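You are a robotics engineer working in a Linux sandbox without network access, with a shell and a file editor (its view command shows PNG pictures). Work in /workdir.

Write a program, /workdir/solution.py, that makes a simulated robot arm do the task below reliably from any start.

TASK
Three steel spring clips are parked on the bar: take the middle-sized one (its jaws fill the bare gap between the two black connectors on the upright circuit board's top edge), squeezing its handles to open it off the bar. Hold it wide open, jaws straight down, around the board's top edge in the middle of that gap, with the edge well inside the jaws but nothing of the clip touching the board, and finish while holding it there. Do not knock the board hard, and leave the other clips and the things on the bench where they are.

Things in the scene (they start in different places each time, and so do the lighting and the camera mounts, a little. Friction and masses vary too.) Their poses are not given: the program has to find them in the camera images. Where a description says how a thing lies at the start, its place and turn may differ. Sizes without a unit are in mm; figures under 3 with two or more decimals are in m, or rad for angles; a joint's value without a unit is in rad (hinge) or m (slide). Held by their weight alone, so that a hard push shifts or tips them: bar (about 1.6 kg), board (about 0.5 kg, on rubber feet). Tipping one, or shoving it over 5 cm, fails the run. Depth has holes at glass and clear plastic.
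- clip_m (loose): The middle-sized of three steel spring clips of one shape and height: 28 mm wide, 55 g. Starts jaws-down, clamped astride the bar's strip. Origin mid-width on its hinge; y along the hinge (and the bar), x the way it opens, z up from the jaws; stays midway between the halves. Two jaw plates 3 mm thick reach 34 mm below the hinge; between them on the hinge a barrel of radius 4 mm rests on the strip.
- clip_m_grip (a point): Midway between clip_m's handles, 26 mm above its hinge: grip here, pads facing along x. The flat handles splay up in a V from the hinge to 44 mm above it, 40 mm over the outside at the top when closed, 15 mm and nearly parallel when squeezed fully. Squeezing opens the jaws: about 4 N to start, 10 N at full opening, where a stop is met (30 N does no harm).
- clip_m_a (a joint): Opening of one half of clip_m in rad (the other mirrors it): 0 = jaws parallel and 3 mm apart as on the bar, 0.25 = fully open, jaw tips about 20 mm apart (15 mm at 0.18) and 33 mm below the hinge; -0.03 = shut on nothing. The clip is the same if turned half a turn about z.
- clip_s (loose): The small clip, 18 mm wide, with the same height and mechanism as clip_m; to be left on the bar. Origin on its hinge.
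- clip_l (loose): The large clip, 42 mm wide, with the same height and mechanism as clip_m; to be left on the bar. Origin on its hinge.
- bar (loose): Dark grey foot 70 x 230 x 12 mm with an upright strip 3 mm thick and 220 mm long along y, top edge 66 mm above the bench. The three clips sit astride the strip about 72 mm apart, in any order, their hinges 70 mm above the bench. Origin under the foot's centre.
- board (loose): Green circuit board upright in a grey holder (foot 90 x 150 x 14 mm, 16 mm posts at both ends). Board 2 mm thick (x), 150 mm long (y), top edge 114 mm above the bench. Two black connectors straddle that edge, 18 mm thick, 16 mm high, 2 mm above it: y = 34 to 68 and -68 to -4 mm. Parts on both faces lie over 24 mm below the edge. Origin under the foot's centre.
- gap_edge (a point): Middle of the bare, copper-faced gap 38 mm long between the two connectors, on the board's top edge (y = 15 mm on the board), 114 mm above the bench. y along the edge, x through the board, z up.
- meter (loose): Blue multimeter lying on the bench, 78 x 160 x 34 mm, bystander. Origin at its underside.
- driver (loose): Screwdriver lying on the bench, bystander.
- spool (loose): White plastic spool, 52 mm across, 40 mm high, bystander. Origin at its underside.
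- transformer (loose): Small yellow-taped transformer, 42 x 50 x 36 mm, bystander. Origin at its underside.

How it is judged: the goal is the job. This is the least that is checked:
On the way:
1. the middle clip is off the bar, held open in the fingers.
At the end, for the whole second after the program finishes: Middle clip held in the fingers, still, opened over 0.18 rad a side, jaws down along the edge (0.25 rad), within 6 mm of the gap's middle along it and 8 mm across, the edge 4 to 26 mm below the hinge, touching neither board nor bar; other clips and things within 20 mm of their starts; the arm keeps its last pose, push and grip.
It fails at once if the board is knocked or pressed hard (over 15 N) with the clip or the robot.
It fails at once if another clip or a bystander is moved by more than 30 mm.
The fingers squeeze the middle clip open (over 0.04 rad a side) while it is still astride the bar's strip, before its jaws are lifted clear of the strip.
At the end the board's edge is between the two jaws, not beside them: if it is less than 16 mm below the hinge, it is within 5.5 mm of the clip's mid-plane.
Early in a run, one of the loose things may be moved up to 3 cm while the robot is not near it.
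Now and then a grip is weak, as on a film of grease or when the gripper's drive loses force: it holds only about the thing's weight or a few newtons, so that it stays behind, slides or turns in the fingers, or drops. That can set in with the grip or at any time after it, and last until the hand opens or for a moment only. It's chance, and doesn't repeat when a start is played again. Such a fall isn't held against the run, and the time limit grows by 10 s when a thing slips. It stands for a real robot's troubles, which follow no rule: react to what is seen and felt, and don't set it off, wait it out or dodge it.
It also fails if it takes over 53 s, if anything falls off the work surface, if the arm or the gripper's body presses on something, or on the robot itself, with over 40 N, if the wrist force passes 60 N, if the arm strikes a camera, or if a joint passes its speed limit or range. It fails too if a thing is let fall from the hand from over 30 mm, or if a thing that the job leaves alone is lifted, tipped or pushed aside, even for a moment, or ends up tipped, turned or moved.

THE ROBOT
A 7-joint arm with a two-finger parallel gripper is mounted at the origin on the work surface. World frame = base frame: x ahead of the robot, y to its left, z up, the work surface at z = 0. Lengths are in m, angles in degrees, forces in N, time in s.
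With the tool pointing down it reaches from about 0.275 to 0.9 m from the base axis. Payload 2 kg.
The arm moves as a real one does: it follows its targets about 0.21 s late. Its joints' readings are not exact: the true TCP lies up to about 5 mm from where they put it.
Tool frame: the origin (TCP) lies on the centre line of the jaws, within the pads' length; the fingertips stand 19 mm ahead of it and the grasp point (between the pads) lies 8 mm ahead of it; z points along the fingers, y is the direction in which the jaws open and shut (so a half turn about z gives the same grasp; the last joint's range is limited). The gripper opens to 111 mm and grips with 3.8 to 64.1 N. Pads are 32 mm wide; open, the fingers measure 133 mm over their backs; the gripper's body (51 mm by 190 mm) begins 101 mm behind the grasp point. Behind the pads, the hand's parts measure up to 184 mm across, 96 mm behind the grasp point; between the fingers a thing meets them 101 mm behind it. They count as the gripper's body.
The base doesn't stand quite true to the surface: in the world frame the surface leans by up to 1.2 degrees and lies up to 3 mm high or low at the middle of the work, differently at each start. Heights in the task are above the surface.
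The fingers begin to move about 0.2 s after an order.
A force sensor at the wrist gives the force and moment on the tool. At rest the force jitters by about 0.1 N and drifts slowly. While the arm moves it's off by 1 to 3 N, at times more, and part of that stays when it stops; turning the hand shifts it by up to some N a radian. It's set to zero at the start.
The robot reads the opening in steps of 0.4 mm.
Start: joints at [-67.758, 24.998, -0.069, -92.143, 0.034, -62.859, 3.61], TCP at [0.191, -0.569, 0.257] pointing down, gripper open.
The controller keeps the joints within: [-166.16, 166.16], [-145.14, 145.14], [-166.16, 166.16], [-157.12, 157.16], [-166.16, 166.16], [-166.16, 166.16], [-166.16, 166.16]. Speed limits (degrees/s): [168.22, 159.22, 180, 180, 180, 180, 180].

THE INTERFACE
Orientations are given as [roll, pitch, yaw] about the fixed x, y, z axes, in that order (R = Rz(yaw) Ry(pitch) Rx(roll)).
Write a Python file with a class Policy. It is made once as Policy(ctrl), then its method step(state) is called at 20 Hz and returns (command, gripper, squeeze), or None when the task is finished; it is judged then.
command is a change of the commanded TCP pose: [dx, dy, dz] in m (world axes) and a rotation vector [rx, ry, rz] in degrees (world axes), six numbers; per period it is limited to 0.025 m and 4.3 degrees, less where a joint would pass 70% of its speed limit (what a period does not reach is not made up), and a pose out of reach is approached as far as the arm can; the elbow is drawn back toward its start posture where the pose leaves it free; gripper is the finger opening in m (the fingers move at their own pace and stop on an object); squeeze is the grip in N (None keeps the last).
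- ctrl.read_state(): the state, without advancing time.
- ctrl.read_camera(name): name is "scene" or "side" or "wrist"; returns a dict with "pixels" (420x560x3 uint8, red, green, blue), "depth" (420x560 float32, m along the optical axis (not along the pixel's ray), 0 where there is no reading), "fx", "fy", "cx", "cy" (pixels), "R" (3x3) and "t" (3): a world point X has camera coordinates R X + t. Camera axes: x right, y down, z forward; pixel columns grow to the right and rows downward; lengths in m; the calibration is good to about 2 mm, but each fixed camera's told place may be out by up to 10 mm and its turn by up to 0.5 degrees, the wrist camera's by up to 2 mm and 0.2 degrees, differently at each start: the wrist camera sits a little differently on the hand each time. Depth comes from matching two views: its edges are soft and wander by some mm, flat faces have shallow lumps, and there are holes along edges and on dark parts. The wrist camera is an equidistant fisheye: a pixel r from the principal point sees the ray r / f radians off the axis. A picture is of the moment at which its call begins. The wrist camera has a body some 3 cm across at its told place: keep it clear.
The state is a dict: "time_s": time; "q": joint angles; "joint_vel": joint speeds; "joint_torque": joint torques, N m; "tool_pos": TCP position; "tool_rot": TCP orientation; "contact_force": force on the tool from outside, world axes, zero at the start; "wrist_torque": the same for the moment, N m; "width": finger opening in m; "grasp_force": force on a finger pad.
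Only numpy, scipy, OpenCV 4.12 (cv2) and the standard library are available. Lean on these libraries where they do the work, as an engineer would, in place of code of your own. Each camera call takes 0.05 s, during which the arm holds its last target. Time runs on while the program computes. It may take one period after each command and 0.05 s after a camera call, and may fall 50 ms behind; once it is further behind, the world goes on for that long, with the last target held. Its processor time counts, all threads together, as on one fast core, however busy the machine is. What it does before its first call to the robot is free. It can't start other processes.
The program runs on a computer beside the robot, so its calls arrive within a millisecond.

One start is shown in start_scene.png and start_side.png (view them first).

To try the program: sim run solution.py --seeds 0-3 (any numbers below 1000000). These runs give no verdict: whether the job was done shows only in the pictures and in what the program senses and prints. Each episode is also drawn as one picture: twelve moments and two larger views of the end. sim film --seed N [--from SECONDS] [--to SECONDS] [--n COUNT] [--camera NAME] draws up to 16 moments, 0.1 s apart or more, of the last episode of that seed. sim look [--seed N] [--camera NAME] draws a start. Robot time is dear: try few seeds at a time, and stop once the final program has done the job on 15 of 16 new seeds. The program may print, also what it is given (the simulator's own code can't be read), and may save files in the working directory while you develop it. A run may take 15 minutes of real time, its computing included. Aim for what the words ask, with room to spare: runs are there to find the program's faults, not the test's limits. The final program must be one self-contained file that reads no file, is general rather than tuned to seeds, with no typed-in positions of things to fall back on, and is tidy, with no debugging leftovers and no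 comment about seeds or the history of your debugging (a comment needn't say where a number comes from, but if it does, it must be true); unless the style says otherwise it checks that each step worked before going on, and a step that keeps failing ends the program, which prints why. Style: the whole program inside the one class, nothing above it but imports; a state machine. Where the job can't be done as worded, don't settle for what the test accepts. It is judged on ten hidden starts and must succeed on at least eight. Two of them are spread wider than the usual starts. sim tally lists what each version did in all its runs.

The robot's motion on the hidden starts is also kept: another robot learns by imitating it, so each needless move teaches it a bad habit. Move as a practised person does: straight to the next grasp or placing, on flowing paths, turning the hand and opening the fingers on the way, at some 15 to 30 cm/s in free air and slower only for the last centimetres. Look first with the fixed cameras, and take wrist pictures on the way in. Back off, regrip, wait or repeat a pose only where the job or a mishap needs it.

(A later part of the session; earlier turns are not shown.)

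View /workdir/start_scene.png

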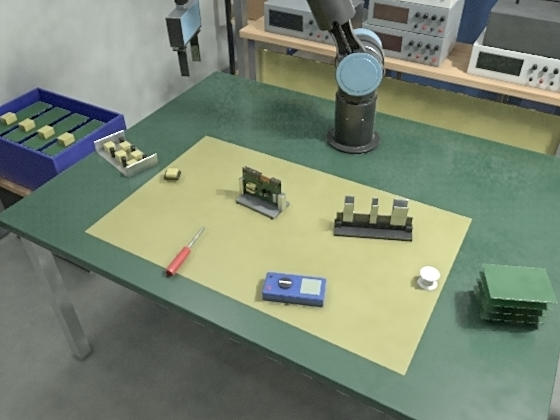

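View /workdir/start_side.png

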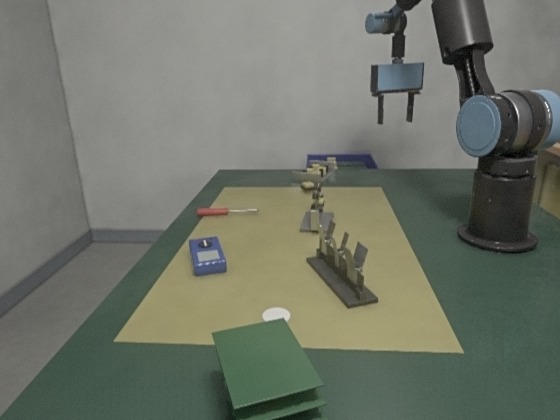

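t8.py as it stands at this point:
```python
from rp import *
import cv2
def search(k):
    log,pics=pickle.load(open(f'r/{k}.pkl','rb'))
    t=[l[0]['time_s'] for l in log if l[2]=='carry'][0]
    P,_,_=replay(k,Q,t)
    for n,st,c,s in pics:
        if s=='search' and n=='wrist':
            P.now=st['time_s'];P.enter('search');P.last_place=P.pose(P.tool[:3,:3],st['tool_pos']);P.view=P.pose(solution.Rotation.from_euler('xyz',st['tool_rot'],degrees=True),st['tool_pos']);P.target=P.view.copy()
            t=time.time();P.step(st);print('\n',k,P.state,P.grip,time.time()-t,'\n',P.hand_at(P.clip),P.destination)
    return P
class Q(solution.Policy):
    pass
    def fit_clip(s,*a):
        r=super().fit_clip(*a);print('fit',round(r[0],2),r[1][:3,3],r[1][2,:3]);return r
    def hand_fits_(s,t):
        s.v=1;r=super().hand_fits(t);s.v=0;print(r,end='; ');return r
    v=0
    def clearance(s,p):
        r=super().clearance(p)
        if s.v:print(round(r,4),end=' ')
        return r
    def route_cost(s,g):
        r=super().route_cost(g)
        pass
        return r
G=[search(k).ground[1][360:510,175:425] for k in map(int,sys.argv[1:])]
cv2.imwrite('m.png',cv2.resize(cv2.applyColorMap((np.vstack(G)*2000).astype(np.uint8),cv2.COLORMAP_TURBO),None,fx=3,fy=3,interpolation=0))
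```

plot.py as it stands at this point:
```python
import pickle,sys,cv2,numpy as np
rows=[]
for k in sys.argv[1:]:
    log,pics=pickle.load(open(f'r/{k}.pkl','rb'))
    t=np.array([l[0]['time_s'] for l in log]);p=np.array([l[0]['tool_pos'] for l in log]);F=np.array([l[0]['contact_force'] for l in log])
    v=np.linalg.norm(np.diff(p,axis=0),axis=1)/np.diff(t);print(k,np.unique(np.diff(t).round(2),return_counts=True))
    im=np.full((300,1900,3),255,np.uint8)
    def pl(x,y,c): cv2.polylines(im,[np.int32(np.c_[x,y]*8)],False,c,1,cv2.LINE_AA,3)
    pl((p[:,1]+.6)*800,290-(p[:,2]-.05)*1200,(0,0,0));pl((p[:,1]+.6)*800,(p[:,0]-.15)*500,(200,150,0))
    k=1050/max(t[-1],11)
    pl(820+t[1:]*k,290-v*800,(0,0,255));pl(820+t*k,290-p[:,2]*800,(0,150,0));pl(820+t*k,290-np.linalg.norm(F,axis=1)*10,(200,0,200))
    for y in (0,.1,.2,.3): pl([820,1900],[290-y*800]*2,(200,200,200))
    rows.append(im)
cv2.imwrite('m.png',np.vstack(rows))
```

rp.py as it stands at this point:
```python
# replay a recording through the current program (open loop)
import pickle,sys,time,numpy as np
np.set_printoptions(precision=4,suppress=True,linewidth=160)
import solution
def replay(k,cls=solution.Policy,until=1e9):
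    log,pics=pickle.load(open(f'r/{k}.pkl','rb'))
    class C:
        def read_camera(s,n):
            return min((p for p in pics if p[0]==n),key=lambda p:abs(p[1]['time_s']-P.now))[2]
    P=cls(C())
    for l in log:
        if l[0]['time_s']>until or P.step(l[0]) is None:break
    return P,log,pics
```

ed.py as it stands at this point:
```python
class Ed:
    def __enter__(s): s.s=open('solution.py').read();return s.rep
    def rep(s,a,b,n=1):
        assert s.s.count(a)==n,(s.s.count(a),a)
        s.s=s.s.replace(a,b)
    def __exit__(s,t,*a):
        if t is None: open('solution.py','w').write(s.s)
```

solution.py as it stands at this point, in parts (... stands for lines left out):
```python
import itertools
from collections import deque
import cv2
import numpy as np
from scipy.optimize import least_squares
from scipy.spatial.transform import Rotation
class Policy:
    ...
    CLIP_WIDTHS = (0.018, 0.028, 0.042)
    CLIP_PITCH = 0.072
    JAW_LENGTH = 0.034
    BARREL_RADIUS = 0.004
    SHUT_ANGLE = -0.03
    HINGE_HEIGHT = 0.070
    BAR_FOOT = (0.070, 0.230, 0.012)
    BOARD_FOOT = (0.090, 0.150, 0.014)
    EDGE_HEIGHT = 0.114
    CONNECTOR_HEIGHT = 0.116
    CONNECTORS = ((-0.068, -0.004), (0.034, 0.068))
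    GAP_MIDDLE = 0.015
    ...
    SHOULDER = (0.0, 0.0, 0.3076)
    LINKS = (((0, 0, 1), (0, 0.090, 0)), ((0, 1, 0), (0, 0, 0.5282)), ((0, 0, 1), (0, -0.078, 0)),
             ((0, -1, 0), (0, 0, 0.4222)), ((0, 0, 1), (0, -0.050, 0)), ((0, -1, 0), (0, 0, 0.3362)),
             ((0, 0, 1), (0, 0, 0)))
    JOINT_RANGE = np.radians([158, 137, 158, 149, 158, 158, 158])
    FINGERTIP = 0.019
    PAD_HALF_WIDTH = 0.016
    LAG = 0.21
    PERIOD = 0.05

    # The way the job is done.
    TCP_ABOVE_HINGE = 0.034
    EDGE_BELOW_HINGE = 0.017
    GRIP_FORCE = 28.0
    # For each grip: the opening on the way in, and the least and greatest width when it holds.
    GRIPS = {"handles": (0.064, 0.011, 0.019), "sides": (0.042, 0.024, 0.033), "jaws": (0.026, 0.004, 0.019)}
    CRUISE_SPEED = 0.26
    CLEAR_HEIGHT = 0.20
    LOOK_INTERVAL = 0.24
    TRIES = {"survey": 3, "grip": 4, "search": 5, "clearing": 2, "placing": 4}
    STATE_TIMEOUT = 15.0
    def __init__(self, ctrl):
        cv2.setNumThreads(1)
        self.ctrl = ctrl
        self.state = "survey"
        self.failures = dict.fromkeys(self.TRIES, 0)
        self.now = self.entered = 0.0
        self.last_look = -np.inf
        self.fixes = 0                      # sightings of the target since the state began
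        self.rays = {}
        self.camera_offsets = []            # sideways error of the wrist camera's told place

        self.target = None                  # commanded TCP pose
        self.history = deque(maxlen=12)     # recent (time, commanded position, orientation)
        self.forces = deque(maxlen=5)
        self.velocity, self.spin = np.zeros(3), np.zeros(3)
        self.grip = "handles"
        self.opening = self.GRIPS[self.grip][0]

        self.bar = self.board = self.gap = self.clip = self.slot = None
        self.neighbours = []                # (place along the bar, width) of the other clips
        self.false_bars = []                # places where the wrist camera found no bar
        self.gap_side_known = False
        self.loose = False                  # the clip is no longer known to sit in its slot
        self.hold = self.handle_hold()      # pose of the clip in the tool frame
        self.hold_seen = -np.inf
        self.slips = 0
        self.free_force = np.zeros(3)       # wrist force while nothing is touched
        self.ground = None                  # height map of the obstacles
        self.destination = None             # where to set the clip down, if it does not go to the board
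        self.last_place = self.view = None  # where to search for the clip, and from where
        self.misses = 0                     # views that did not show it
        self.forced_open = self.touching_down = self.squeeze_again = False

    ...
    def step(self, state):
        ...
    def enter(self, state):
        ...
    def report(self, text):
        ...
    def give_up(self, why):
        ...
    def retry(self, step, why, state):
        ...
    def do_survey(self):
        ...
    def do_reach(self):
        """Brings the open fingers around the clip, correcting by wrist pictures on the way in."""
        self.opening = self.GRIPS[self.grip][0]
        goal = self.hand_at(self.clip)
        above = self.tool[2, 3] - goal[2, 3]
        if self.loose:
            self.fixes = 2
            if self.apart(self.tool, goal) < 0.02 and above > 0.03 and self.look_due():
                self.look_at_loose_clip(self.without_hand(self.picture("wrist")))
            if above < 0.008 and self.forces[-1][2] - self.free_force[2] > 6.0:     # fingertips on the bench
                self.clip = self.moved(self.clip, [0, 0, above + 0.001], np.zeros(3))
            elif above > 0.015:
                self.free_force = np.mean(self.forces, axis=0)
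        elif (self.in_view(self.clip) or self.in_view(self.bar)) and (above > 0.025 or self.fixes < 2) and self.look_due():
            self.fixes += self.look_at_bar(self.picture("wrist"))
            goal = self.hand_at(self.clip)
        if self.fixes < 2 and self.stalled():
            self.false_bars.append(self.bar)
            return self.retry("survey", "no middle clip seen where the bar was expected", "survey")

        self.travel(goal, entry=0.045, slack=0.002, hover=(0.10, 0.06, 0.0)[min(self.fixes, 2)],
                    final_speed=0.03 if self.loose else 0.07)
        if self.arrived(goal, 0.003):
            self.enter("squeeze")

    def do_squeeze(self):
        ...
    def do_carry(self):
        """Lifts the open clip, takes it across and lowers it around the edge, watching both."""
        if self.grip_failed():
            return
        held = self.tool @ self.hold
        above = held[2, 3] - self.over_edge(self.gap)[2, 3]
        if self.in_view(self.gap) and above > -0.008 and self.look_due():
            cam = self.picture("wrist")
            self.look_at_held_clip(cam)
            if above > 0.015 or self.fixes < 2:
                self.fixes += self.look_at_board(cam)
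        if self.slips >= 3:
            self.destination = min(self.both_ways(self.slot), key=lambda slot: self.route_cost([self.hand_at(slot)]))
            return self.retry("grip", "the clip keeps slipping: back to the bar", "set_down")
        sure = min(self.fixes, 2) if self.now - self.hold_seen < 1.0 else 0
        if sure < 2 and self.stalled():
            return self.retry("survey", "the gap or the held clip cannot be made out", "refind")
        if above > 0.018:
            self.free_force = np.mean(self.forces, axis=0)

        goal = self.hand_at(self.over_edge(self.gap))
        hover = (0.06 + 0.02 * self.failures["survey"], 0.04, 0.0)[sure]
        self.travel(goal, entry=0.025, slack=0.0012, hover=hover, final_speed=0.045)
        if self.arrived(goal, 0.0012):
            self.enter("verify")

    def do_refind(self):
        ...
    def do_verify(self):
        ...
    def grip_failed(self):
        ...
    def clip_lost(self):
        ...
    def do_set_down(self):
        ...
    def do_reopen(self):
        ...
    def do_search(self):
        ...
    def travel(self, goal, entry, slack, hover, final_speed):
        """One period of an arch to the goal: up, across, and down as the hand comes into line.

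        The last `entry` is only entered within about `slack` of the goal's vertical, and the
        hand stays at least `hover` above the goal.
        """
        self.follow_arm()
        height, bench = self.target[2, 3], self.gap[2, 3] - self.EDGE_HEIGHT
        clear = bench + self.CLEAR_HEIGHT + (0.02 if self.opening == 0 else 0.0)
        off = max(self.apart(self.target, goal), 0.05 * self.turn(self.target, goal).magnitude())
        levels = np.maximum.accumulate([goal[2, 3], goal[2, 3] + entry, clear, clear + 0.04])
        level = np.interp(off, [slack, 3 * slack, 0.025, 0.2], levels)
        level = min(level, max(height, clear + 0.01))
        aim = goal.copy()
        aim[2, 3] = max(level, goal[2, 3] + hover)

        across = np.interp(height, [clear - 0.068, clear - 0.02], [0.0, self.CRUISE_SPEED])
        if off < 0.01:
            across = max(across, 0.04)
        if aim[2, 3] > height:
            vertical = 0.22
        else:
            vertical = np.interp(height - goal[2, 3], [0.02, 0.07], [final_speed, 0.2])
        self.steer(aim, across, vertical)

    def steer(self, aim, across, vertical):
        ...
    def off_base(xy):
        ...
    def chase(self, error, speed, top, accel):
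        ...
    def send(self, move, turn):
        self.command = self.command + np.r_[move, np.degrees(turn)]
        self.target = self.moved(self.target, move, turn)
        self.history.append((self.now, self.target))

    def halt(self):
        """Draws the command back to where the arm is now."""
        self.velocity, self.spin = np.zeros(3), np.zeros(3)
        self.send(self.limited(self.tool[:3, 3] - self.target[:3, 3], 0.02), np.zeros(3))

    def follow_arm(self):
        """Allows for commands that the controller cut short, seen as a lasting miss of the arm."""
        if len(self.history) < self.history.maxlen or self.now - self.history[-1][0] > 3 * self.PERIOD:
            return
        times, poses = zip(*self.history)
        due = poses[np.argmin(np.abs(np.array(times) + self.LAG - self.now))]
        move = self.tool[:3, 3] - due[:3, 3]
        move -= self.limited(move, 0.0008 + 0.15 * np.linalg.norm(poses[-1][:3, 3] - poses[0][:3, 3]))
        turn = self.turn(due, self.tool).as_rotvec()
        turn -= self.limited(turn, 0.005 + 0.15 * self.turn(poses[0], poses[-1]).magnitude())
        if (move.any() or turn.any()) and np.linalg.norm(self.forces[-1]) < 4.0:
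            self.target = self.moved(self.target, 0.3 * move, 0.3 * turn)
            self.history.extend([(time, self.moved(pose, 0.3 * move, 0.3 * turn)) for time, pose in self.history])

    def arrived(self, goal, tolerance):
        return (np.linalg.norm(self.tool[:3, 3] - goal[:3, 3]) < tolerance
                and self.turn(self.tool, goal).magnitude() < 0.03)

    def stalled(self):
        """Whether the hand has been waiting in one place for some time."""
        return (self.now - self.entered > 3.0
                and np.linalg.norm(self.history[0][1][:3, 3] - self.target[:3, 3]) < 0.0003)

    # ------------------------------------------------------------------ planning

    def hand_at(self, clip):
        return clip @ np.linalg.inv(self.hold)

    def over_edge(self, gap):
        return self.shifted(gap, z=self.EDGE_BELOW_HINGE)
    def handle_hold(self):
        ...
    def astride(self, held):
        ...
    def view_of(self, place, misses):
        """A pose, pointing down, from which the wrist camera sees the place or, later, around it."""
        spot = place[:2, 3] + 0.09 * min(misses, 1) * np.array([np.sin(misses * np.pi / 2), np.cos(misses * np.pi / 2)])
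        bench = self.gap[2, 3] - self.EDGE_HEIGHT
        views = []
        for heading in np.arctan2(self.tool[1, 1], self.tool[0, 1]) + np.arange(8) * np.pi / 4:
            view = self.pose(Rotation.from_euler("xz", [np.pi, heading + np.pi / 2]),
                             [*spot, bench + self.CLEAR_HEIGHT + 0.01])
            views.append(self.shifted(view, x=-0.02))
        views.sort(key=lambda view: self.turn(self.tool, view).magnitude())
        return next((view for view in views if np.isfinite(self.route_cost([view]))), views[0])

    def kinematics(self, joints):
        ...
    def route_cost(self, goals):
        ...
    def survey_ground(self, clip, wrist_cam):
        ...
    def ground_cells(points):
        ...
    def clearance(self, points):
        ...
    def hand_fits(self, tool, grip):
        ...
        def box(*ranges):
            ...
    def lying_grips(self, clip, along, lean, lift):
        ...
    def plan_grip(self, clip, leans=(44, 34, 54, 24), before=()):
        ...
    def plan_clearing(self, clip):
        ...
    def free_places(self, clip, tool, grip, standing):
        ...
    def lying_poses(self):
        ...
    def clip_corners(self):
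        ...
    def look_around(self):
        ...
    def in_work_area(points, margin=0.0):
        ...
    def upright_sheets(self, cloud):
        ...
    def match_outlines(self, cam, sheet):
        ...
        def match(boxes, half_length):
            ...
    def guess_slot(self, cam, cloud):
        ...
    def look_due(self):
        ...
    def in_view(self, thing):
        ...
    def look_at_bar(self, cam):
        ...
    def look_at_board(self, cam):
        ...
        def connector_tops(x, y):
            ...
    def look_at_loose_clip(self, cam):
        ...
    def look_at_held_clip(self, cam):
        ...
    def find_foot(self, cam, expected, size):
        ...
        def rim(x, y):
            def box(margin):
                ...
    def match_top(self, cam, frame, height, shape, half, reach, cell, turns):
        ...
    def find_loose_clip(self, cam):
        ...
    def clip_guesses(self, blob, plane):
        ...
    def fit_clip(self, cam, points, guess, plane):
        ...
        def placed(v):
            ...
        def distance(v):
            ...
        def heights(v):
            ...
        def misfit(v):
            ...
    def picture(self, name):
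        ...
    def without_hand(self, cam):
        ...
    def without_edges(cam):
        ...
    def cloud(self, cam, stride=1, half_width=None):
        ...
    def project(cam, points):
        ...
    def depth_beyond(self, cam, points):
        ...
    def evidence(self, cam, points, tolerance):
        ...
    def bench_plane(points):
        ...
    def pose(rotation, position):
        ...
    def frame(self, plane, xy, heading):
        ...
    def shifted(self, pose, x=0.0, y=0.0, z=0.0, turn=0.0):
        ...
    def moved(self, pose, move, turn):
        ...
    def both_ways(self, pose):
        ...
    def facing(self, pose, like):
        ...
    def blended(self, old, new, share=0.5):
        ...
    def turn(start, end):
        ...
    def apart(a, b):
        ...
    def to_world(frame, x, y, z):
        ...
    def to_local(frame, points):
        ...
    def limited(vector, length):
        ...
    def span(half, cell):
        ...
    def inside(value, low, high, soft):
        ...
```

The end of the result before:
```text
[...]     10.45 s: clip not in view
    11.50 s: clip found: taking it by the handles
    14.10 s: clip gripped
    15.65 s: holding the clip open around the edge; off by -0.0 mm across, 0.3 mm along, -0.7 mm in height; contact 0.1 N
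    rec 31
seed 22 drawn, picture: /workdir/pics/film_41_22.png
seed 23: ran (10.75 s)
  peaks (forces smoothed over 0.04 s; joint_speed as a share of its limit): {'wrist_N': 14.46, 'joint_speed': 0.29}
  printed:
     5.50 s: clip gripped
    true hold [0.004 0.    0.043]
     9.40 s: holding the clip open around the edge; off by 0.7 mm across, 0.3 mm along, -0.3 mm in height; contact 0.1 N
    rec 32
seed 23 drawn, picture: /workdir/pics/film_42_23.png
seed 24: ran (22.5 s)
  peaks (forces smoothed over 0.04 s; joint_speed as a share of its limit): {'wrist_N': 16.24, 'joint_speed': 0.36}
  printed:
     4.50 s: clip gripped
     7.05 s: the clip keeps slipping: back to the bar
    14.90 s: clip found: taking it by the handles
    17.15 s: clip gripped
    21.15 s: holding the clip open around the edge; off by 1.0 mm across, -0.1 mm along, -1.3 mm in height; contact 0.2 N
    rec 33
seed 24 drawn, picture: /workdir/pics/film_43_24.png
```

```bash
cd /workdir; python3 t8.py 31 | cut -c1-120 | grep -E "fit|s: "; python3 plot.py 30 31 32 33; cp m.png m3.png; cat > endv.py <<'E'
# independent look at the last wrist picture: levelled side and top views of the cloud about the gap
from rp import *
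import cv2
ims=[]
for k in sys.argv[1:]:
    log,pics=pickle.load(open(f'r/{k}.pkl','rb'));n,st,c,s=[p for p in pics if p[0]=='wrist'][-1]
    P=solution.Policy(None);w=P.cloud(dict(c,name=n));R=solution.Rotation.from_euler('xyz',st['tool_rot'],degrees=True).as_matrix()
    pl=P.bench_plane(w[np.linalg.norm(w[:,:2]-st['tool_pos'][:2],axis=1)<.2]);T=P.frame(pl,(st['tool_pos']+R[:,2]*.036)[:2],np.arctan2(R[1,0],R[0,0]))
    p=P.to_local(T,w);q=p[(abs(p[:,1])<.059)&(abs(p[:,0])<.019)&(p[:,2]>.101)&(p[:,2]<.149)];q=q[np.argsort(q[:,2])]
    im=np.zeros((360,480),np.uint8);im[((q[:,0]+.02)*4000).astype(int),((q[:,1]+.06)*4000).astype(int)]=(q[:,2]-.1)/.05*255
    q=q[abs(q[:,0])<.003];im[((.15-q[:,2])*4000).astype(int)+160,((q[:,1]+.06)*4000).astype(int)]=130
    im=cv2.applyColorMap(cv2.dilate(im,np.ones((2,2))),cv2.COLORMAP_TURBO);cv2.putText(im,k,(5,350),0,.7,(255,255,255),2);ims.append(im)
ims+=[ims[0]*0]*(-len(ims)%4)
cv2.imwrite('m.png',np.vstack([np.hstack(ims[i:i+4]) for i in range(0,len(ims),4)]))
E
python3 endv.py 30 31 32 33; python3 -c "
import cv2,numpy as np
cv2.imwrite('m.png',np.vstack([cv2.imread('m.png')[:,:1900],cv2.imread('m3.png')]))"
```

View /workdir/m.png

```text
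 4.30 s: clip gripped
fit 0.22 [0.5711 0.2294 0.1405] [-0.0089  0.0137  0.9999]
fit 0.1 [0.5744 0.2307 0.1338] [0.0087 0.0059 0.9999]
fit 0.24 [0.7585 0.1471 0.0265] [ 0.5921  0.8002 -0.0957]
fit 0.3 [0.7654 0.1511 0.0267] [-0.9831  0.0074 -0.1831]
fit 0.16 [0.7764 0.1672 0.0351] [ 0.7626  0.5827 -0.2809]
fit 0.29 [0.7642 0.1511 0.0267] [-0.9826  0.0104 -0.1854]
fit 0.26 [0.7658 0.1579 0.0269] [-0.9829 -0.0147 -0.1836]
fit 0.26 [0.7652 0.1579 0.0269] [-0.9831 -0.0086 -0.1828]
fit 0.1 [0.7499 0.1606 0.0297] [ 0.7315  0.6649 -0.1507]
fit 0.34 [0.7633 0.1612 0.0253] [-0.9738 -0.0033 -0.2273]
10.45 s: clip not in view
fit 0.58 [0.5676 0.2282 0.1405] [-0.0026  0.0098  0.9999]
fit 0.57 [0.5672 0.2294 0.1404] [0.0034 0.0007 1.    ]
11.50 s: clip found: taking it by the handles
30 (array([0.05, 0.1 , 0.15]), array([161,  20,   2]))
31 (array([0.05, 0.1 , 0.15, 0.2 ]), array([251,  26,   2,   1]))
32 (array([0.05, 0.1 , 0.15]), array([159,  13,   1]))
33 (array([0.05, 0.1 , 0.15]), array([355,  31,   2]))
```

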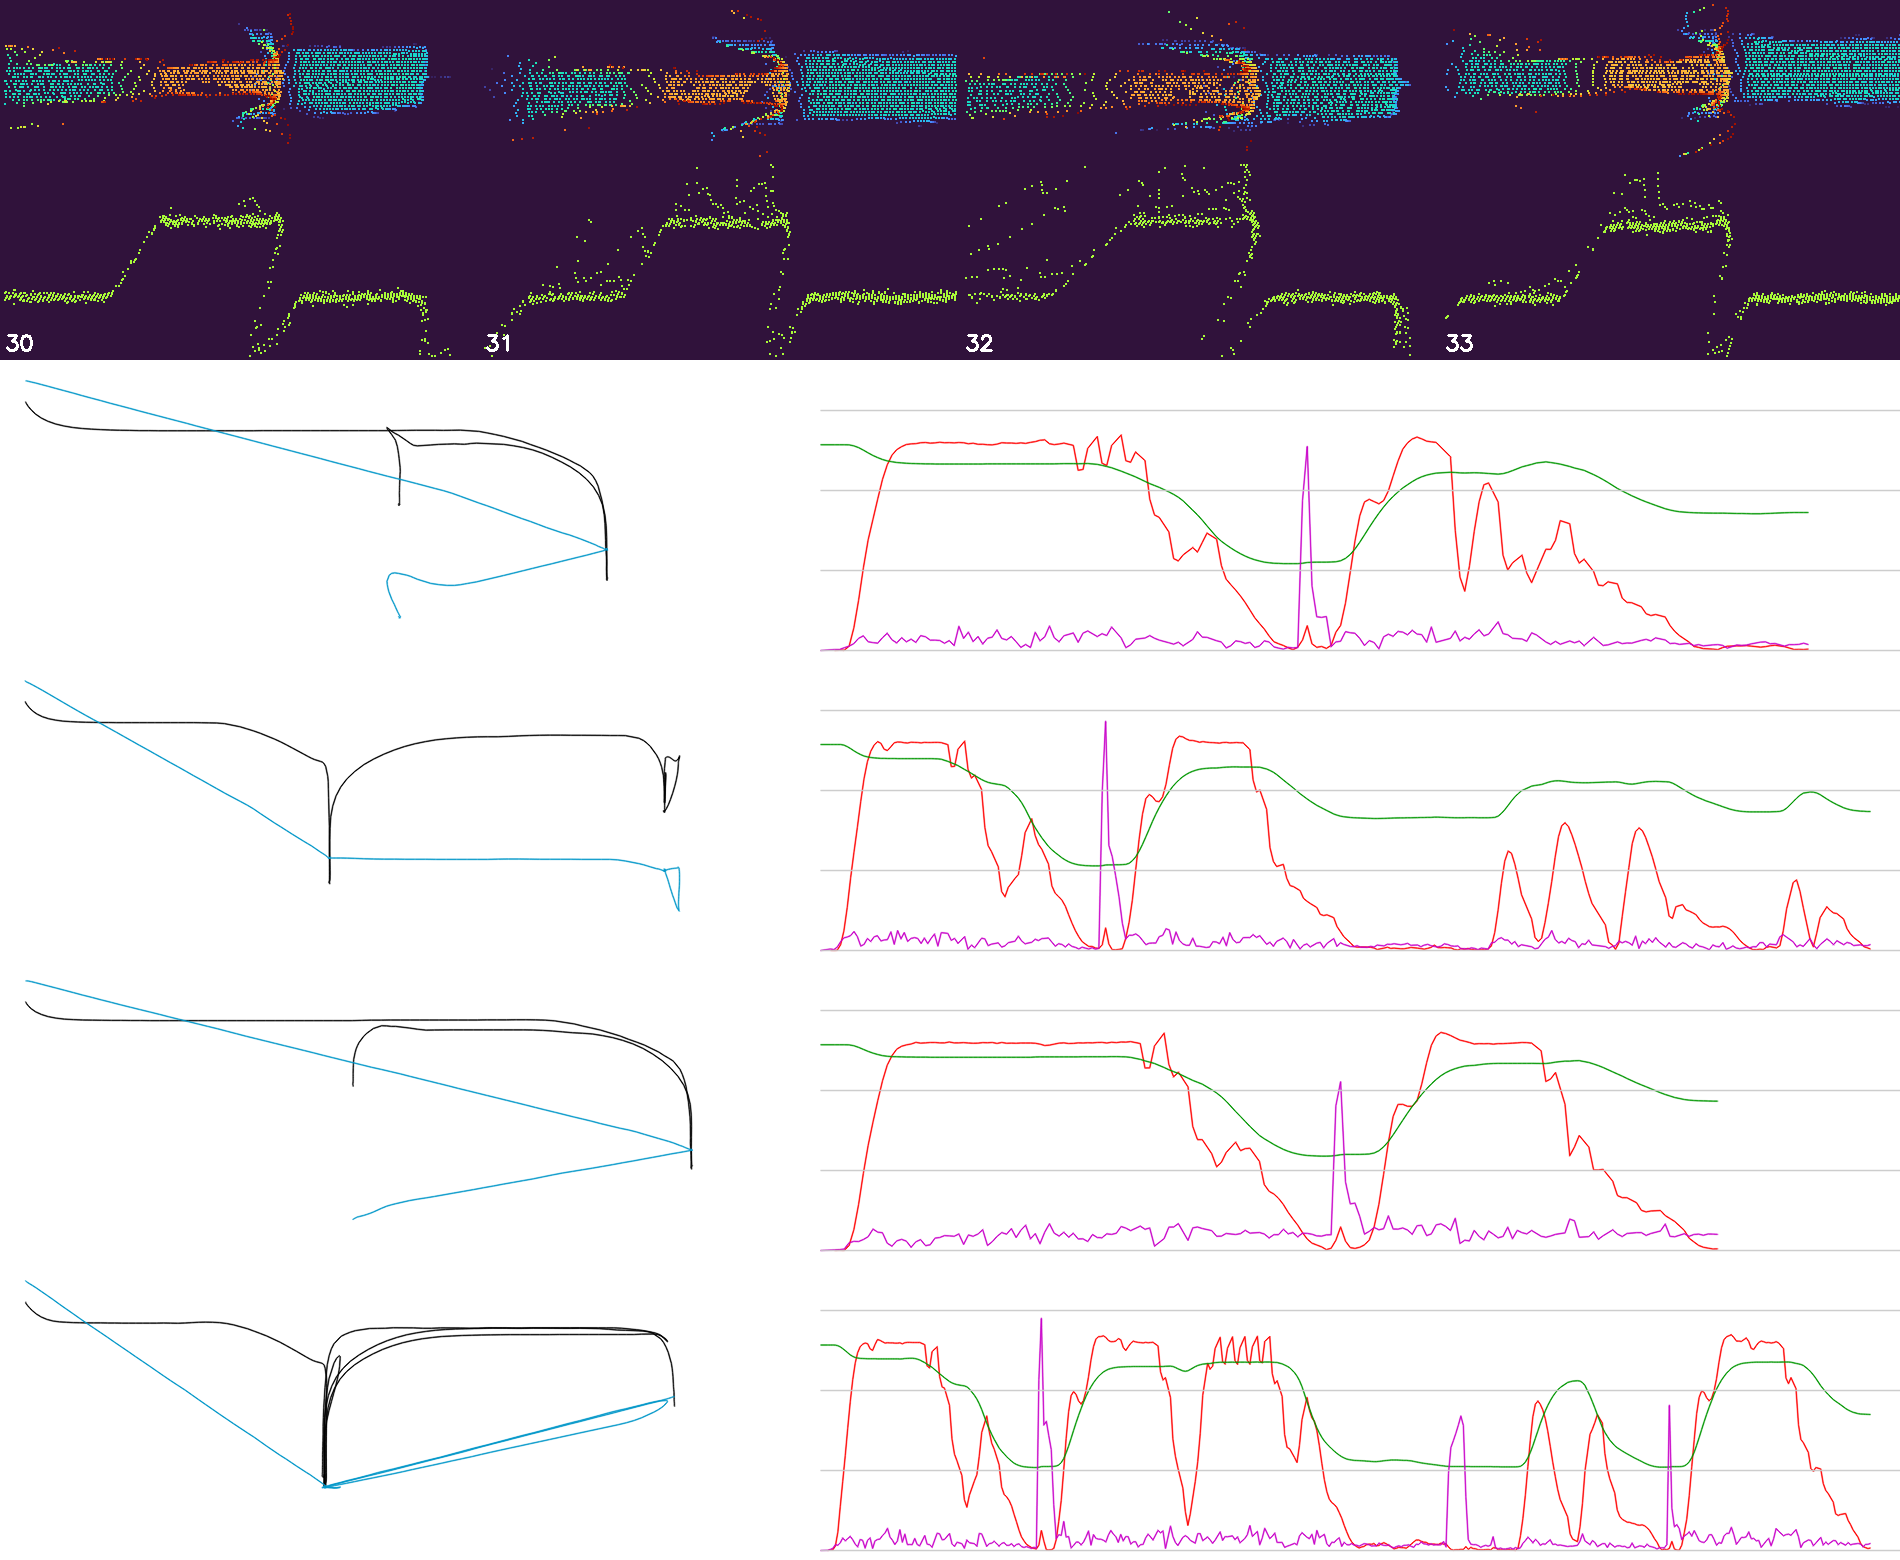

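```bash
cd /workdir; python3 - <<'E'
import pickle,numpy as np
np.set_printoptions(precision=1,suppress=True,linewidth=160)
log,_=pickle.load(open('r/30.pkl','rb'));p=log[0][0]['tool_pos'].copy()
for st,r,s,t in log:
    if r is not None:p=p+r[0][:3]
    if st['time_s']>8.3:print(round(st['time_s'],2),s,t*1e3,p*1e3,st['tool_pos']*1e3,st['tool_rot'])
E
```

```text
8.35 carry [ 661.7 -102.5  187.9] [ 664.5 -100.4  186.5] [ 661.9 -100.3  202.4] [-179.4    0.5   66.3]
8.4 carry [ 661.8 -102.5  185.7] [ 664.6 -100.4  184.2] [ 662.9 -100.3  199.3] [-179.5    0.5   66.3]
8.45 carry [ 661.8 -102.5  183.4] [ 664.6 -100.4  182. ] [ 663.6 -100.5  196.4] [-179.5    0.5   66.2]
8.5 carry [ 661.7 -102.6  178.9] [ 664.4 -100.6  177.5] [ 664.1 -100.7  193.4] [-179.5    0.5   66.1]
8.6 carry [ 661.7 -102.6  177. ] [ 664.4 -100.6  175.6] [ 664.4 -101.   188. ] [-179.5    0.5   66. ]
8.65 carry [ 661.6 -102.6  175.6] [ 664.4 -100.6  174.1] [ 664.5 -101.2  185.7] [-179.5    0.5   66. ]
8.7 carry [ 661.6 -102.7  174.5] [ 664.4 -100.6  173.1] [ 664.6 -101.2  183.5] [-179.5    0.5   66. ]
8.75 carry [ 661.6 -102.7  173.1] [ 664.4 -100.7  171.6] [ 664.7 -101.3  181.3] [-179.5    0.5   66. ]
8.85 carry [ 661.6 -102.7  172.8] [ 664.4 -100.7  171.4] [ 664.5 -101.2  177.1] [-179.5    0.5   65.9]
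8.9 carry [ 661.6 -102.7  172.7] [ 664.4 -100.7  171.2] [ 664.4 -101.2  175.5] [-179.5    0.5   65.9]
8.95 carry [ 661.6 -102.7  172.6] [ 664.4 -100.7  171.2] [ 664.4 -101.2  174.4] [-179.5    0.5   65.9]
9.0 carry [ 661.7 -102.6  172.5] [ 664.4 -100.6  171.1] [ 664.4 -101.1  173.4] [-179.5    0.5   65.9]
9.1 carry [ 661.7 -102.6  172.5] [ 664.4 -100.6  171.1] [ 664.5 -101.1  172.4] [-179.5    0.5   65.9]
9.15 carry [ 661.8 -102.5  172.5] [ 664.3 -100.6  171.1] [ 664.5 -101.2  172.1] [-179.5    0.5   65.9]
9.2 carry [ 661.8 -102.5  172.5] [ 664.2 -100.6  171.1] [ 664.5 -101.1  172. ] [-179.5    0.5   65.9]
9.25 carry [ 661.7 -102.6  172.5] [ 663.8 -100.9  171.2] [ 664.6 -101.1  171.9] [-179.5    0.5   65.9]
9.35 carry [ 661.9 -102.5  172.4] [ 663.7 -101.   171.2] [ 664.5 -101.1  171.7] [-179.5    0.5   65.9]
9.4 carry [ 662.  -102.5  172.4] [ 663.5 -101.1  171.3] [ 664.5 -101.   171.7] [-179.5    0.5   65.9]
9.45 carry [ 662.  -102.4  172.4] [ 663.2 -101.2  171.4] [ 664.4 -101.1  171.6] [-179.5    0.5   65.9]
9.5 carry [ 661.8 -102.5  172.5] [ 662.7 -101.5  171.6] [ 664.1 -101.2  171.5] [-179.5    0.5   65.9]
9.6 carry [ 661.8 -102.5  172.4] [ 662.6 -101.5  171.6] [ 663.7 -101.4  171.2] [-179.4    0.5   65.9]
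9.65 carry [ 661.8 -102.5  172.4] [ 662.5 -101.6  171.7] [ 663.4 -101.5  171.1] [-179.4    0.5   65.9]
9.7 carry [ 661.8 -102.5  172.4] [ 662.4 -101.6  171.8] [ 663.2 -101.7  171. ] [-179.4    0.5   65.9]
9.75 carry [ 661.7 -102.5  172.5] [ 662.3 -101.7  172. ] [ 663.  -101.7  170.9] [-179.4    0.5   65.9]
9.85 carry [ 661.7 -102.5  172.5] [ 662.2 -101.7  172.1] [ 662.6 -101.9  170.9] [-179.4    0.5   65.9]
9.9 carry [ 661.7 -102.5  172.5] [ 662.2 -101.7  172.1] [ 662.5 -102.   171.1] [-179.4    0.5   65.9]
9.95 carry [ 661.7 -102.5  172.5] [ 662.2 -101.7  172.1] [ 662.5 -102.   171.4] [-179.4    0.5   65.9]
10.0 carry [ 661.7 -102.5  172.5] [ 662.1 -101.8  172.2] [ 662.4 -102.1  171.7] [-179.4    0.5   65.9]
10.1 verify [ 661.7 -102.5  172.5] [ 662.1 -101.8  172.2] [ 662.4 -102.1  172.2] [-179.5    0.5   65.9]
10.15 verify [ 661.7 -102.5  172.5] [ 662.1 -101.8  172.2] [ 662.4 -102.1  172.3] [-179.5    0.5   65.9]
10.2 verify [ 661.7 -102.5  172.5] [ 662.1 -101.8  172.2] [ 662.4 -102.1  172.4] [-179.5    0.5   65.9]
10.25 verify [ 661.7 -102.5  172.5] [ 662.1 -101.8  172.2] [ 662.4 -102.2  172.4] [-179.5    0.5   65.9]
10.3 verify [ 661.7 -102.5  172.5] [ 662.1 -101.8  172.2] [ 662.3 -102.2  172.4] [-179.5    0.5   65.9]
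10.35 done [ 661.7 -102.5  172.5] [ 662.1 -101.8  172.2] [ 662.2 -102.2  172.4] [-179.5    0.5   65.9]
```

```bash
cd /workdir; python3 - <<'E'
from ed import Ed
s=open('solution.py').read()
a=s.index("    def follow_arm(self):");b=s.index("    def arrived(")
s=s[:a]+'''    def resync(self):
        """Allows for commands that the controller cut short: at rest, the arm shows its target."""
        if self.resting(0.5) and not self.arrived(self.target, 0.001, 0.015) and np.linalg.norm(self.forces[-1]) < 6.0:
            self.target, self.last_motion = self.tool.copy(), self.now

'''+s[b:]
a=s.index("    def stalled(self):");b=s.index("    # ------------------------------------------------------------------ planning")
s=s[:a]+'''    def resting(self, duration):
        return self.now - max(self.last_motion, self.entered) > duration

'''+s[b:]
open('solution.py','w').write(s)
with Ed() as rep:
    rep("self.stalled()","self.resting(1.2)",2)
    rep("self.follow_arm()","self.resync()")
    rep("def arrived(self, goal, tolerance):","def arrived(self, goal, distance, angle=0.03):")
    rep("goal[:3, 3]) < tolerance\n","goal[:3, 3]) < distance\n")
    rep(".magnitude() < 0.03)",".magnitude() < angle)")
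    rep('''        self.history.append((self.now, self.target))
''','''        if np.linalg.norm(move) > 0.008 * self.dt or np.linalg.norm(turn) > 0.08 * self.dt:
            self.last_motion = self.now
''')
    rep('''        self.history = deque(maxlen=12)     # recent (time, commanded position, orientation)
''','''        self.last_motion = 0.0
''')
    rep('''        aim = goal.copy()
        aim[2, 3] = max(level, goal[2, 3] + hover)
''','''        if self.apart(self.tool, goal) > slack + 0.0015:
            hover = max(hover, entry)
        aim = goal.copy()
        aim[2, 3] = max(level, goal[2, 3] + hover)
''')
    rep("[*spot, bench + self.CLEAR_HEIGHT + 0.01]","[*spot, height]")
    rep('''        bench = self.gap[2, 3] - self.EDGE_HEIGHT
        views = []''','''        height = self.gap[2, 3] - self.EDGE_HEIGHT + self.CLEAR_HEIGHT + (0.06 if self.astride(place) else 0.01)
        views = []''')
    rep('''    LAG = 0.21
''','''    LAG = 0.21                              # the arm follows its target this much later
''')
E
sed -n 1,420p solution.py; awk 'length>120' solution.py
```

```text
import itertools
from collections import deque

import cv2
import numpy as np
from scipy.optimize import least_squares
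from scipy.spatial.transform import Rotation


class Policy:
    """Takes the middle clip off the bar and holds it open around the gap in the board's edge.

    A state machine, with one do_<state> method for each state:

        survey -> reach -> squeeze -> carry -> verify -> done

    and, only after a mishap:

        refind    look for the board again with the fixed cameras
        reopen    let go of a clip that is clamped or standing, to grip it anew
        set_down  park a badly held clip on the bar, or stand a shut one on the bench
        search    find the clip wherever it stayed or fell

    Poses are 4x4 matrices in the world frame, lengths in m, angles in rad. The frames of the
    things are those of the task: x across, y along, z up.
    """

    # The things.
    CLIP_WIDTHS = (0.018, 0.028, 0.042)
    CLIP_PITCH = 0.072
    JAW_LENGTH = 0.034
    BARREL_RADIUS = 0.004
    SHUT_ANGLE = -0.03
    HINGE_HEIGHT = 0.070
    BAR_FOOT = (0.070, 0.230, 0.012)
    BOARD_FOOT = (0.090, 0.150, 0.014)
    EDGE_HEIGHT = 0.114
    CONNECTOR_HEIGHT = 0.116
    CONNECTORS = ((-0.068, -0.004), (0.034, 0.068))
    GAP_MIDDLE = 0.015

    # The arm: for each joint its axis and the offset from it to the next joint.
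    SHOULDER = (0.0, 0.0, 0.3076)
    LINKS = (((0, 0, 1), (0, 0.090, 0)), ((0, 1, 0), (0, 0, 0.5282)), ((0, 0, 1), (0, -0.078, 0)),
             ((0, -1, 0), (0, 0, 0.4222)), ((0, 0, 1), (0, -0.050, 0)), ((0, -1, 0), (0, 0, 0.3362)),
             ((0, 0, 1), (0, 0, 0)))
    JOINT_RANGE = np.radians([158, 137, 158, 149, 158, 158, 158])
    FINGERTIP = 0.019
    PAD_HALF_WIDTH = 0.016
    LAG = 0.21                              # the arm follows its target this much later
    PERIOD = 0.05

    # The way the job is done.
    TCP_ABOVE_HINGE = 0.034
    EDGE_BELOW_HINGE = 0.017
    GRIP_FORCE = 28.0
    # For each grip: the opening on the way in, and the least and greatest width when it holds.
    GRIPS = {"handles": (0.064, 0.011, 0.019), "sides": (0.042, 0.024, 0.033), "jaws": (0.026, 0.004, 0.019)}
    CRUISE_SPEED = 0.26
    CLEAR_HEIGHT = 0.20
    LOOK_INTERVAL = 0.24
    TRIES = {"survey": 3, "grip": 4, "search": 5, "clearing": 2, "placing": 4}
    STATE_TIMEOUT = 15.0

    def __init__(self, ctrl):
        cv2.setNumThreads(1)
        self.ctrl = ctrl
        self.state = "survey"
        self.failures = dict.fromkeys(self.TRIES, 0)
        self.now = self.entered = 0.0
        self.last_look = -np.inf
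        self.fixes = 0                      # sightings of the target since the state began
        self.rays = {}
        self.camera_offsets = []            # sideways error of the wrist camera's told place

        self.target = None                  # commanded TCP pose
        self.last_motion = 0.0
        self.forces = deque(maxlen=5)
        self.velocity, self.spin = np.zeros(3), np.zeros(3)
        self.grip = "handles"
        self.opening = self.GRIPS[self.grip][0]

        self.bar = self.board = self.gap = self.clip = self.slot = None
        self.neighbours = []                # (place along the bar, width) of the other clips
        self.false_bars = []                # places where the wrist camera found no bar
        self.gap_side_known = False
        self.loose = False                  # the clip is no longer known to sit in its slot
        self.hold = self.handle_hold()      # pose of the clip in the tool frame
        self.hold_seen = -np.inf
        self.slips = 0
        self.free_force = np.zeros(3)       # wrist force while nothing is touched
        self.ground = None                  # height map of the obstacles
        self.destination = None             # where to set the clip down, if it does not go to the board
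        self.last_place = self.view = None  # where to search for the clip, and from where
        self.misses = 0                     # views that did not show it
        self.forced_open = self.touching_down = self.squeeze_again = False

    # ------------------------------------------------------------------ state machine

    def step(self, state):
        self.dt = self.PERIOD
        self.now, self.width = state["time_s"], state["width"]
        self.joints, self.pad_force = np.radians(state["q"]), state["grasp_force"]
        self.tool = self.pose(Rotation.from_euler("xyz", state["tool_rot"], degrees=True), state["tool_pos"])
        self.forces.append(np.array(state["contact_force"]))
        if self.target is None:
            self.target = self.tool.copy()
        self.command = np.zeros(6)

        if self.now - self.entered > self.STATE_TIMEOUT:
            self.give_up(f"'{self.state}' does not come to an end")
        else:
            getattr(self, "do_" + self.state)()
        if self.state in ("done", "failed"):
            return None
        return self.command, self.opening, self.GRIP_FORCE

    def enter(self, state):
        self.state, self.entered, self.fixes = state, self.now, 0
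        self.view, self.touching_down = None, False

    def report(self, text):
        print(f"{self.now:5.2f} s: {text}")

    def give_up(self, why):
        self.report(f"giving up: {why}")
        self.enter("failed")

    def retry(self, step, why, state):
        """Counts a failure of a step and goes on with the given state, if tries are left."""
        self.failures[step] += 1
        if self.failures[step] > self.TRIES[step]:
            self.give_up(f"the {step} keeps failing ({why})")
        else:
            self.report(why)
            self.enter(state)

    def do_survey(self):
        """Finds bar and board with the fixed cameras and chooses how to turn the hand for each."""
        bars, boards = self.look_around()
        bars = [bar for bar in bars if sum(self.apart(bar[1], miss) < 0.08 for miss in self.false_bars) < 2]
        pairs = [(bar, board) for bar in bars for board in boards if self.apart(bar[1], board[1]) > 0.12]
        if not pairs:
            return self.retry("survey", "bar and board not found", "survey")
        (_, self.bar, cam, cloud), (_, self.board) = max(pairs, key=lambda pair: pair[0][0] + pair[1][0])
        self.gap = self.shifted(self.board, y=self.GAP_MIDDLE, z=self.EDGE_HEIGHT)
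        self.clip = self.shifted(self.bar, y=self.guess_slot(cam, cloud), z=self.HINGE_HEIGHT)

        plans = [(self.route_cost([self.hand_at(clip), self.hand_at(self.over_edge(gap))]), clip, gap)
                 for clip in self.both_ways(self.clip) for gap in self.both_ways(self.gap)]
        cost, self.clip, self.gap = min(plans, key=lambda plan: plan[0])
        if np.isinf(cost):
            return self.retry("survey", "bar or board out of reach", "survey")
        self.enter("reach")

    def do_reach(self):
        """Brings the open fingers around the clip, correcting by wrist pictures on the way in."""
        self.opening = self.GRIPS[self.grip][0]
        goal = self.hand_at(self.clip)
        above = self.tool[2, 3] - goal[2, 3]
        if self.loose:
            self.fixes = 2
            if self.apart(self.tool, goal) < 0.02 and above > 0.03 and self.look_due():
                self.look_at_loose_clip(self.without_hand(self.picture("wrist")))
            if above < 0.008 and self.forces[-1][2] - self.free_force[2] > 6.0:     # fingertips on the bench
                self.clip = self.moved(self.clip, [0, 0, above + 0.001], np.zeros(3))
            elif above > 0.015:
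                self.free_force = np.mean(self.forces, axis=0)
        elif (self.in_view(self.clip) or self.in_view(self.bar)) and (above > 0.025 or self.fixes < 2) and self.look_due():
            self.fixes += self.look_at_bar(self.picture("wrist"))
            goal = self.hand_at(self.clip)
        if self.fixes < 2 and self.resting(1.2):
            self.false_bars.append(self.bar)
            return self.retry("survey", "no middle clip seen where the bar was expected", "survey")

        self.travel(goal, entry=0.045, slack=0.002, hover=(0.10, 0.06, 0.0)[min(self.fixes, 2)],
                    final_speed=0.03 if self.loose else 0.07)
        if self.arrived(goal, 0.003):
            self.enter("squeeze")

    def do_squeeze(self):
        """Closes the fingers and checks that the clip is there and has opened fully."""
        self.opening = 0.0
        elapsed = self.now - self.entered
        # The handles' tops rise as they swing upright, and the hand goes with them.
        give = 0.002 if elapsed > 0.1 and self.clip[2, 2] > 0.8 else 0.0
        self.steer(self.hand_at(self.shifted(self.clip, z=give)), 0.03, 0.03)

        _, low, high = self.GRIPS[self.grip]
        if low < self.width < high and self.pad_force > self.GRIP_FORCE / 2:
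            self.report("clip gripped")
            self.slips, self.hold_seen, self.forced_open = 0, -np.inf, False
            self.enter("carry" if self.destination is None else "set_down")
        elif elapsed > 1.2:
            self.squeeze_again = self.width > low and not self.squeeze_again
            self.last_place = self.clip
            self.retry("grip", f"grip failed at {1000 * self.width:.0f} mm and {self.pad_force:.0f} N", "reopen")

    def do_carry(self):
        """Lifts the open clip, takes it across and lowers it around the edge, watching both."""
        if self.grip_failed():
            return
        held = self.tool @ self.hold
        above = held[2, 3] - self.over_edge(self.gap)[2, 3]
        if self.in_view(self.gap) and above > -0.008 and self.look_due():
            cam = self.picture("wrist")
            self.look_at_held_clip(cam)
            if above > 0.015 or self.fixes < 2:
                self.fixes += self.look_at_board(cam)
        if self.slips >= 3:
            self.destination = min(self.both_ways(self.slot), key=lambda slot: self.route_cost([self.hand_at(slot)]))
            return self.retry("grip", "the clip keeps slipping: back to the bar", "set_down")
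        sure = min(self.fixes, 2) if self.now - self.hold_seen < 1.0 else 0
        if sure < 2 and self.resting(1.2):
            return self.retry("survey", "the gap or the held clip cannot be made out", "refind")
        if above > 0.018:
            self.free_force = np.mean(self.forces, axis=0)

        goal = self.hand_at(self.over_edge(self.gap))
        hover = (0.06 + 0.02 * self.failures["survey"], 0.04, 0.0)[sure]
        self.travel(goal, entry=0.025, slack=0.0012, hover=hover, final_speed=0.045)
        if self.arrived(goal, 0.0012):
            self.enter("verify")

    def do_refind(self):
        """Finds the board anew with the fixed cameras, the clip hanging above it."""
        boards = [board for board in self.look_around()[1] if self.apart(board[1], self.bar) > 0.12]
        if boards:
            self.board = max(boards, key=lambda board: board[0])[1]
            self.gap = self.facing(self.shifted(self.board, y=self.GAP_MIDDLE, z=self.EDGE_HEIGHT), self.gap)
            self.gap_side_known = False
        self.enter("carry")

    def do_verify(self):
        """Checks by sight and touch that the clip is around the edge and clear of the board."""
        if self.grip_failed() or self.now - self.entered < self.LAG:
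            return
        cam = self.picture("wrist")
        slips = self.slips
        seen = self.look_at_held_clip(cam) and self.look_at_board(cam)
        error = self.to_local(self.over_edge(self.gap), (self.tool @ self.hold)[:3, 3])
        push = np.linalg.norm(np.mean(self.forces, axis=0) - self.free_force)
        if not seen or push > 2.5:
            self.retry("placing", f"clip not seen clear of the board ({push:.1f} N): lifting it again", "carry")
        elif self.slips > slips or np.abs(error).max() > 0.002:
            self.retry("placing", "clip off the gap's middle: correcting", "carry")
            self.fixes = 2
        else:
            self.report("holding the clip open around the edge; off by {:.1f} mm across, {:.1f} mm along, "
                        "{:.1f} mm in height".format(*1000 * error) + f"; contact {push:.1f} N")
            self.enter("done")

    def grip_failed(self):
        """Reacts if the carried clip has left the fingers or has forced them apart."""
        held = self.tool @ self.hold
        if not self.clip_lost() and self.width > self.GRIPS["handles"][2] + 0.002:
            if self.astride(held):
                self.halt()
                self.clip = self.last_place = held
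                self.squeeze_again = False
                self.retry("grip", "the grip gave way and the clip has clamped on", "reopen")
            else:
                self.survey_ground(held, self.without_hand(self.picture("wrist")))
                self.destination = next(self.free_places(held, self.tool, self.grip, standing=True), None)
                self.forced_open = True
                if self.destination is None:
                    self.give_up("the grip gave way and there is no room to put the clip down")
                else:
                    self.retry("grip", "the grip gave way: standing the clip on the bench", "set_down")
        return self.state not in ("carry", "verify")

    def clip_lost(self):
        """Starts a search if the fingers have closed on nothing."""
        if self.width > self.GRIPS[self.grip][1]:
            return False
        self.last_place = self.tool @ self.hold
        self.retry("grip", "the clip has left the fingers", "search")
        return True

    def do_set_down(self):
        """Takes the held clip to its destination and feels for the last millimetres."""
        held = self.tool @ self.hold
        if self.clip_lost():
            return
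        if self.forced_open and self.width < self.GRIPS["handles"][2]:
            self.report("the grip holds again")
            self.destination, self.forced_open = None, False
            return self.enter("carry")

        if not self.touching_down:
            if self.slips >= 3 and held[2, 3] > self.gap[2, 3] + 0.04 and self.look_due():
                self.look_at_held_clip(self.picture("wrist"))
            goal = self.hand_at(self.shifted(self.destination, z=0.007))
            self.travel(goal, entry=0.035, slack=0.002, hover=0.0, final_speed=0.06)
            self.touching_down = self.arrived(goal, 0.002)
            self.free_force = np.mean(self.forces, axis=0)
            return
        goal = self.hand_at(self.shifted(self.destination, z=-0.008))
        self.steer(goal, 0.02, 0.008)
        if self.forces[-1][2] - self.free_force[2] > 2.0 or self.arrived(goal, 0.001):
            self.halt()
            self.squeeze_again = False
            self.last_place = held
            self.enter("reopen")

    def do_reopen(self):
        """Opens the fingers, gently until they are off the handles."""
        wide = self.GRIPS[self.grip][0]
        if self.opening < min(wide, 0.044):
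            self.opening = max(self.opening, self.width - 0.002) + 0.04 * self.dt
            return
        self.opening = wide
        if self.width > wide - 0.003:
            self.enter("squeeze" if self.squeeze_again else "search")

    def do_search(self):
        """Looks down on the place where the clip was last, finds it and plans the next grip."""
        self.opening = self.GRIPS[self.grip][0]
        if self.view is None:
            self.view = self.view_of(self.last_place, self.misses)
        self.travel(self.view, entry=0.0, slack=0.002, hover=0.0, final_speed=0.2)
        if not self.arrived(self.view, 0.012):
            return
        cam = self.without_hand(self.picture("wrist"))
        self.look_at_board(cam)
        clip = self.find_loose_clip(cam)
        if clip is None:
            self.misses += 1
            return self.retry("search", "clip not in view", "search")
        self.survey_ground(clip, cam)
        plan = None if clip[2, 2] < -0.8 else self.plan_grip(clip)
        cramped = plan is None and abs(clip[2, 2]) < 0.8
        if cramped:
            plan = self.plan_clearing(clip)
        if plan is None:
            return self.give_up("the clip lies where the fingers cannot take it")
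        self.grip, self.hold, self.gap, self.destination = plan
        self.clip, self.misses = clip, 0
        self.loose, self.squeeze_again = True, False
        if cramped:
            self.retry("clearing", "clip found in a tight place: lifting it clear", "reach")
        else:
            self.report(f"clip found: taking it by the {self.grip}")
            self.enter("reach")

    # ------------------------------------------------------------------ motion

    def travel(self, goal, entry, slack, hover, final_speed):
        """One period of an arch to the goal: up, across, and down as the hand comes into line.

        The last `entry` is only entered within about `slack` of the goal's vertical, and the
        hand stays at least `hover` above the goal.
        """
        self.resync()
        height, bench = self.target[2, 3], self.gap[2, 3] - self.EDGE_HEIGHT
        clear = bench + self.CLEAR_HEIGHT + (0.02 if self.opening == 0 else 0.0)
        off = max(self.apart(self.target, goal), 0.05 * self.turn(self.target, goal).magnitude())
        levels = np.maximum.accumulate([goal[2, 3], goal[2, 3] + entry, clear, clear + 0.04])
        level = np.interp(off, [slack, 3 * slack, 0.025, 0.2], levels)
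        level = min(level, max(height, clear + 0.01))
        if self.apart(self.tool, goal) > slack + 0.0015:
            hover = max(hover, entry)
        aim = goal.copy()
        aim[2, 3] = max(level, goal[2, 3] + hover)

        across = np.interp(height, [clear - 0.068, clear - 0.02], [0.0, self.CRUISE_SPEED])
        if off < 0.01:
            across = max(across, 0.04)
        if aim[2, 3] > height:
            vertical = 0.22
        else:
            vertical = np.interp(height - goal[2, 3], [0.02, 0.07], [final_speed, 0.2])
        self.steer(aim, across, vertical)

    def steer(self, aim, across, vertical):
        """Sets this period's command: toward the aim, with bounded speeds and accelerations."""
        error = aim[:3, 3] - self.target[:3, 3]
        self.velocity[:2] = self.chase(error[:2], self.velocity[:2], across, 0.45)
        self.velocity[2:] = self.chase(error[2:], self.velocity[2:], vertical, 0.40)
        self.spin = self.chase(self.turn(self.target, aim).as_rotvec(), self.spin, 3.5 * across, 2.2)
        move = self.limited(self.velocity * self.dt, 0.024)
        move[:2] += self.off_base(self.target[:2, 3] + move[:2])
        self.send(move, self.limited(self.spin * self.dt, np.radians(4.2)))

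    @staticmethod
    def off_base(xy):
        """The outward step that keeps a path out of the circle the hand cannot reach."""
        return xy * max(0.0, 0.29 / np.linalg.norm(xy) - 1)

    def chase(self, error, speed, top, accel):
        distance, ease = np.linalg.norm(error) + 1e-12, 0.12 * accel
        wanted = error / distance * min(top, np.sqrt(2 * accel * distance + ease ** 2) - ease)
        return speed + self.limited(wanted - speed, 1.6 * accel * self.dt)

    def send(self, move, turn):
        self.command = self.command + np.r_[move, np.degrees(turn)]
        self.target = self.moved(self.target, move, turn)
        if np.linalg.norm(move) > 0.008 * self.dt or np.linalg.norm(turn) > 0.08 * self.dt:
            self.last_motion = self.now

    def halt(self):
        """Draws the command back to where the arm is now."""
        self.velocity, self.spin = np.zeros(3), np.zeros(3)
        self.send(self.limited(self.tool[:3, 3] - self.target[:3, 3], 0.02), np.zeros(3))

    def resync(self):
        """Allows for commands that the controller cut short: at rest, the arm shows its target."""
        if self.resting(0.5) and not self.arrived(self.target, 0.001, 0.015) and np.linalg.norm(self.forces[-1]) < 6.0:
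            self.target, self.last_motion = self.tool.copy(), self.now

    def arrived(self, goal, distance, angle=0.03):
        return (np.linalg.norm(self.tool[:3, 3] - goal[:3, 3]) < distance
                and self.turn(self.tool, goal).magnitude() < angle)

    def resting(self, duration):
        return self.now - max(self.last_motion, self.entered) > duration

    # ------------------------------------------------------------------ planning

    def hand_at(self, clip):
        elif (self.in_view(self.clip) or self.in_view(self.bar)) and (above > 0.025 or self.fixes < 2) and self.look_due():
            choices = [self.lying_grips(clip, 0.010 - 0.028 * lean if grip == "sides" else 0.034 - 0.006 * lean, lean, 0.0)
                   for lift, lean, (grip, along) in itertools.product((0.0, 0.006, 0.012, 0.020), (0.0, -0.25, 0.25), grips)
                   for tool in sorted(self.lying_grips(clip, along, lean, lift), key=lambda tool: -tool[:3, 0] @ self.tool[:3, 0])
        spots = [self.frame(plane, clip[:2, 3] + offset, 0.0) for offset in itertools.product(self.span(0.24, pitch), repeat=2)]
                  for spot in sorted(spots, key=lambda spot: self.apart(spot, clip))[:7] for turn in np.arange(12) * np.pi / 6]
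        for place in sorted(places, key=lambda place: self.apart(place, clip) + 0.1 * self.turn(clip, place).magnitude()):
        return np.array([(side * x, end * self.CLIP_WIDTHS[1] / 2, z) for x, z in ((0.021, 0.043), (0.0035, -self.JAW_LENGTH))
            shape = np.max([self.inside(y, low, high, 0.004) * self.inside(z, 0, top, 0.004) for low, high, top in boxes], 0)
        _, frame = self.match_top(cam, frame, size[2], rim, half + [0.03, 0.02], 0.06, 0.004, np.radians(self.span(12, 3)))
        return self.match_top(cam, frame, size[2], rim, half + [0.018, 0.015], 0.0045, 0.0015, np.radians(self.span(2.1, 0.7)))
        seen = cv2.GaussianBlur(self.evidence(cam, self.to_world(frame, *np.meshgrid(xs, ys), height), 0.005), (0, 0), 1.5)
                fits += [self.fit_clip(cam, blob[::len(blob) // 200], guess, plane) for guess in self.clip_guesses(blob, plane)]
                section = np.minimum(section, np.linalg.norm(xz - root - share[:, None] * (tip - root), axis=1) - 0.0015)
            return np.r_[distance(v), np.repeat(corners.clip(max=0), 8), np.full(12, corners.min()), np.repeat(v[3:], 3)]
```

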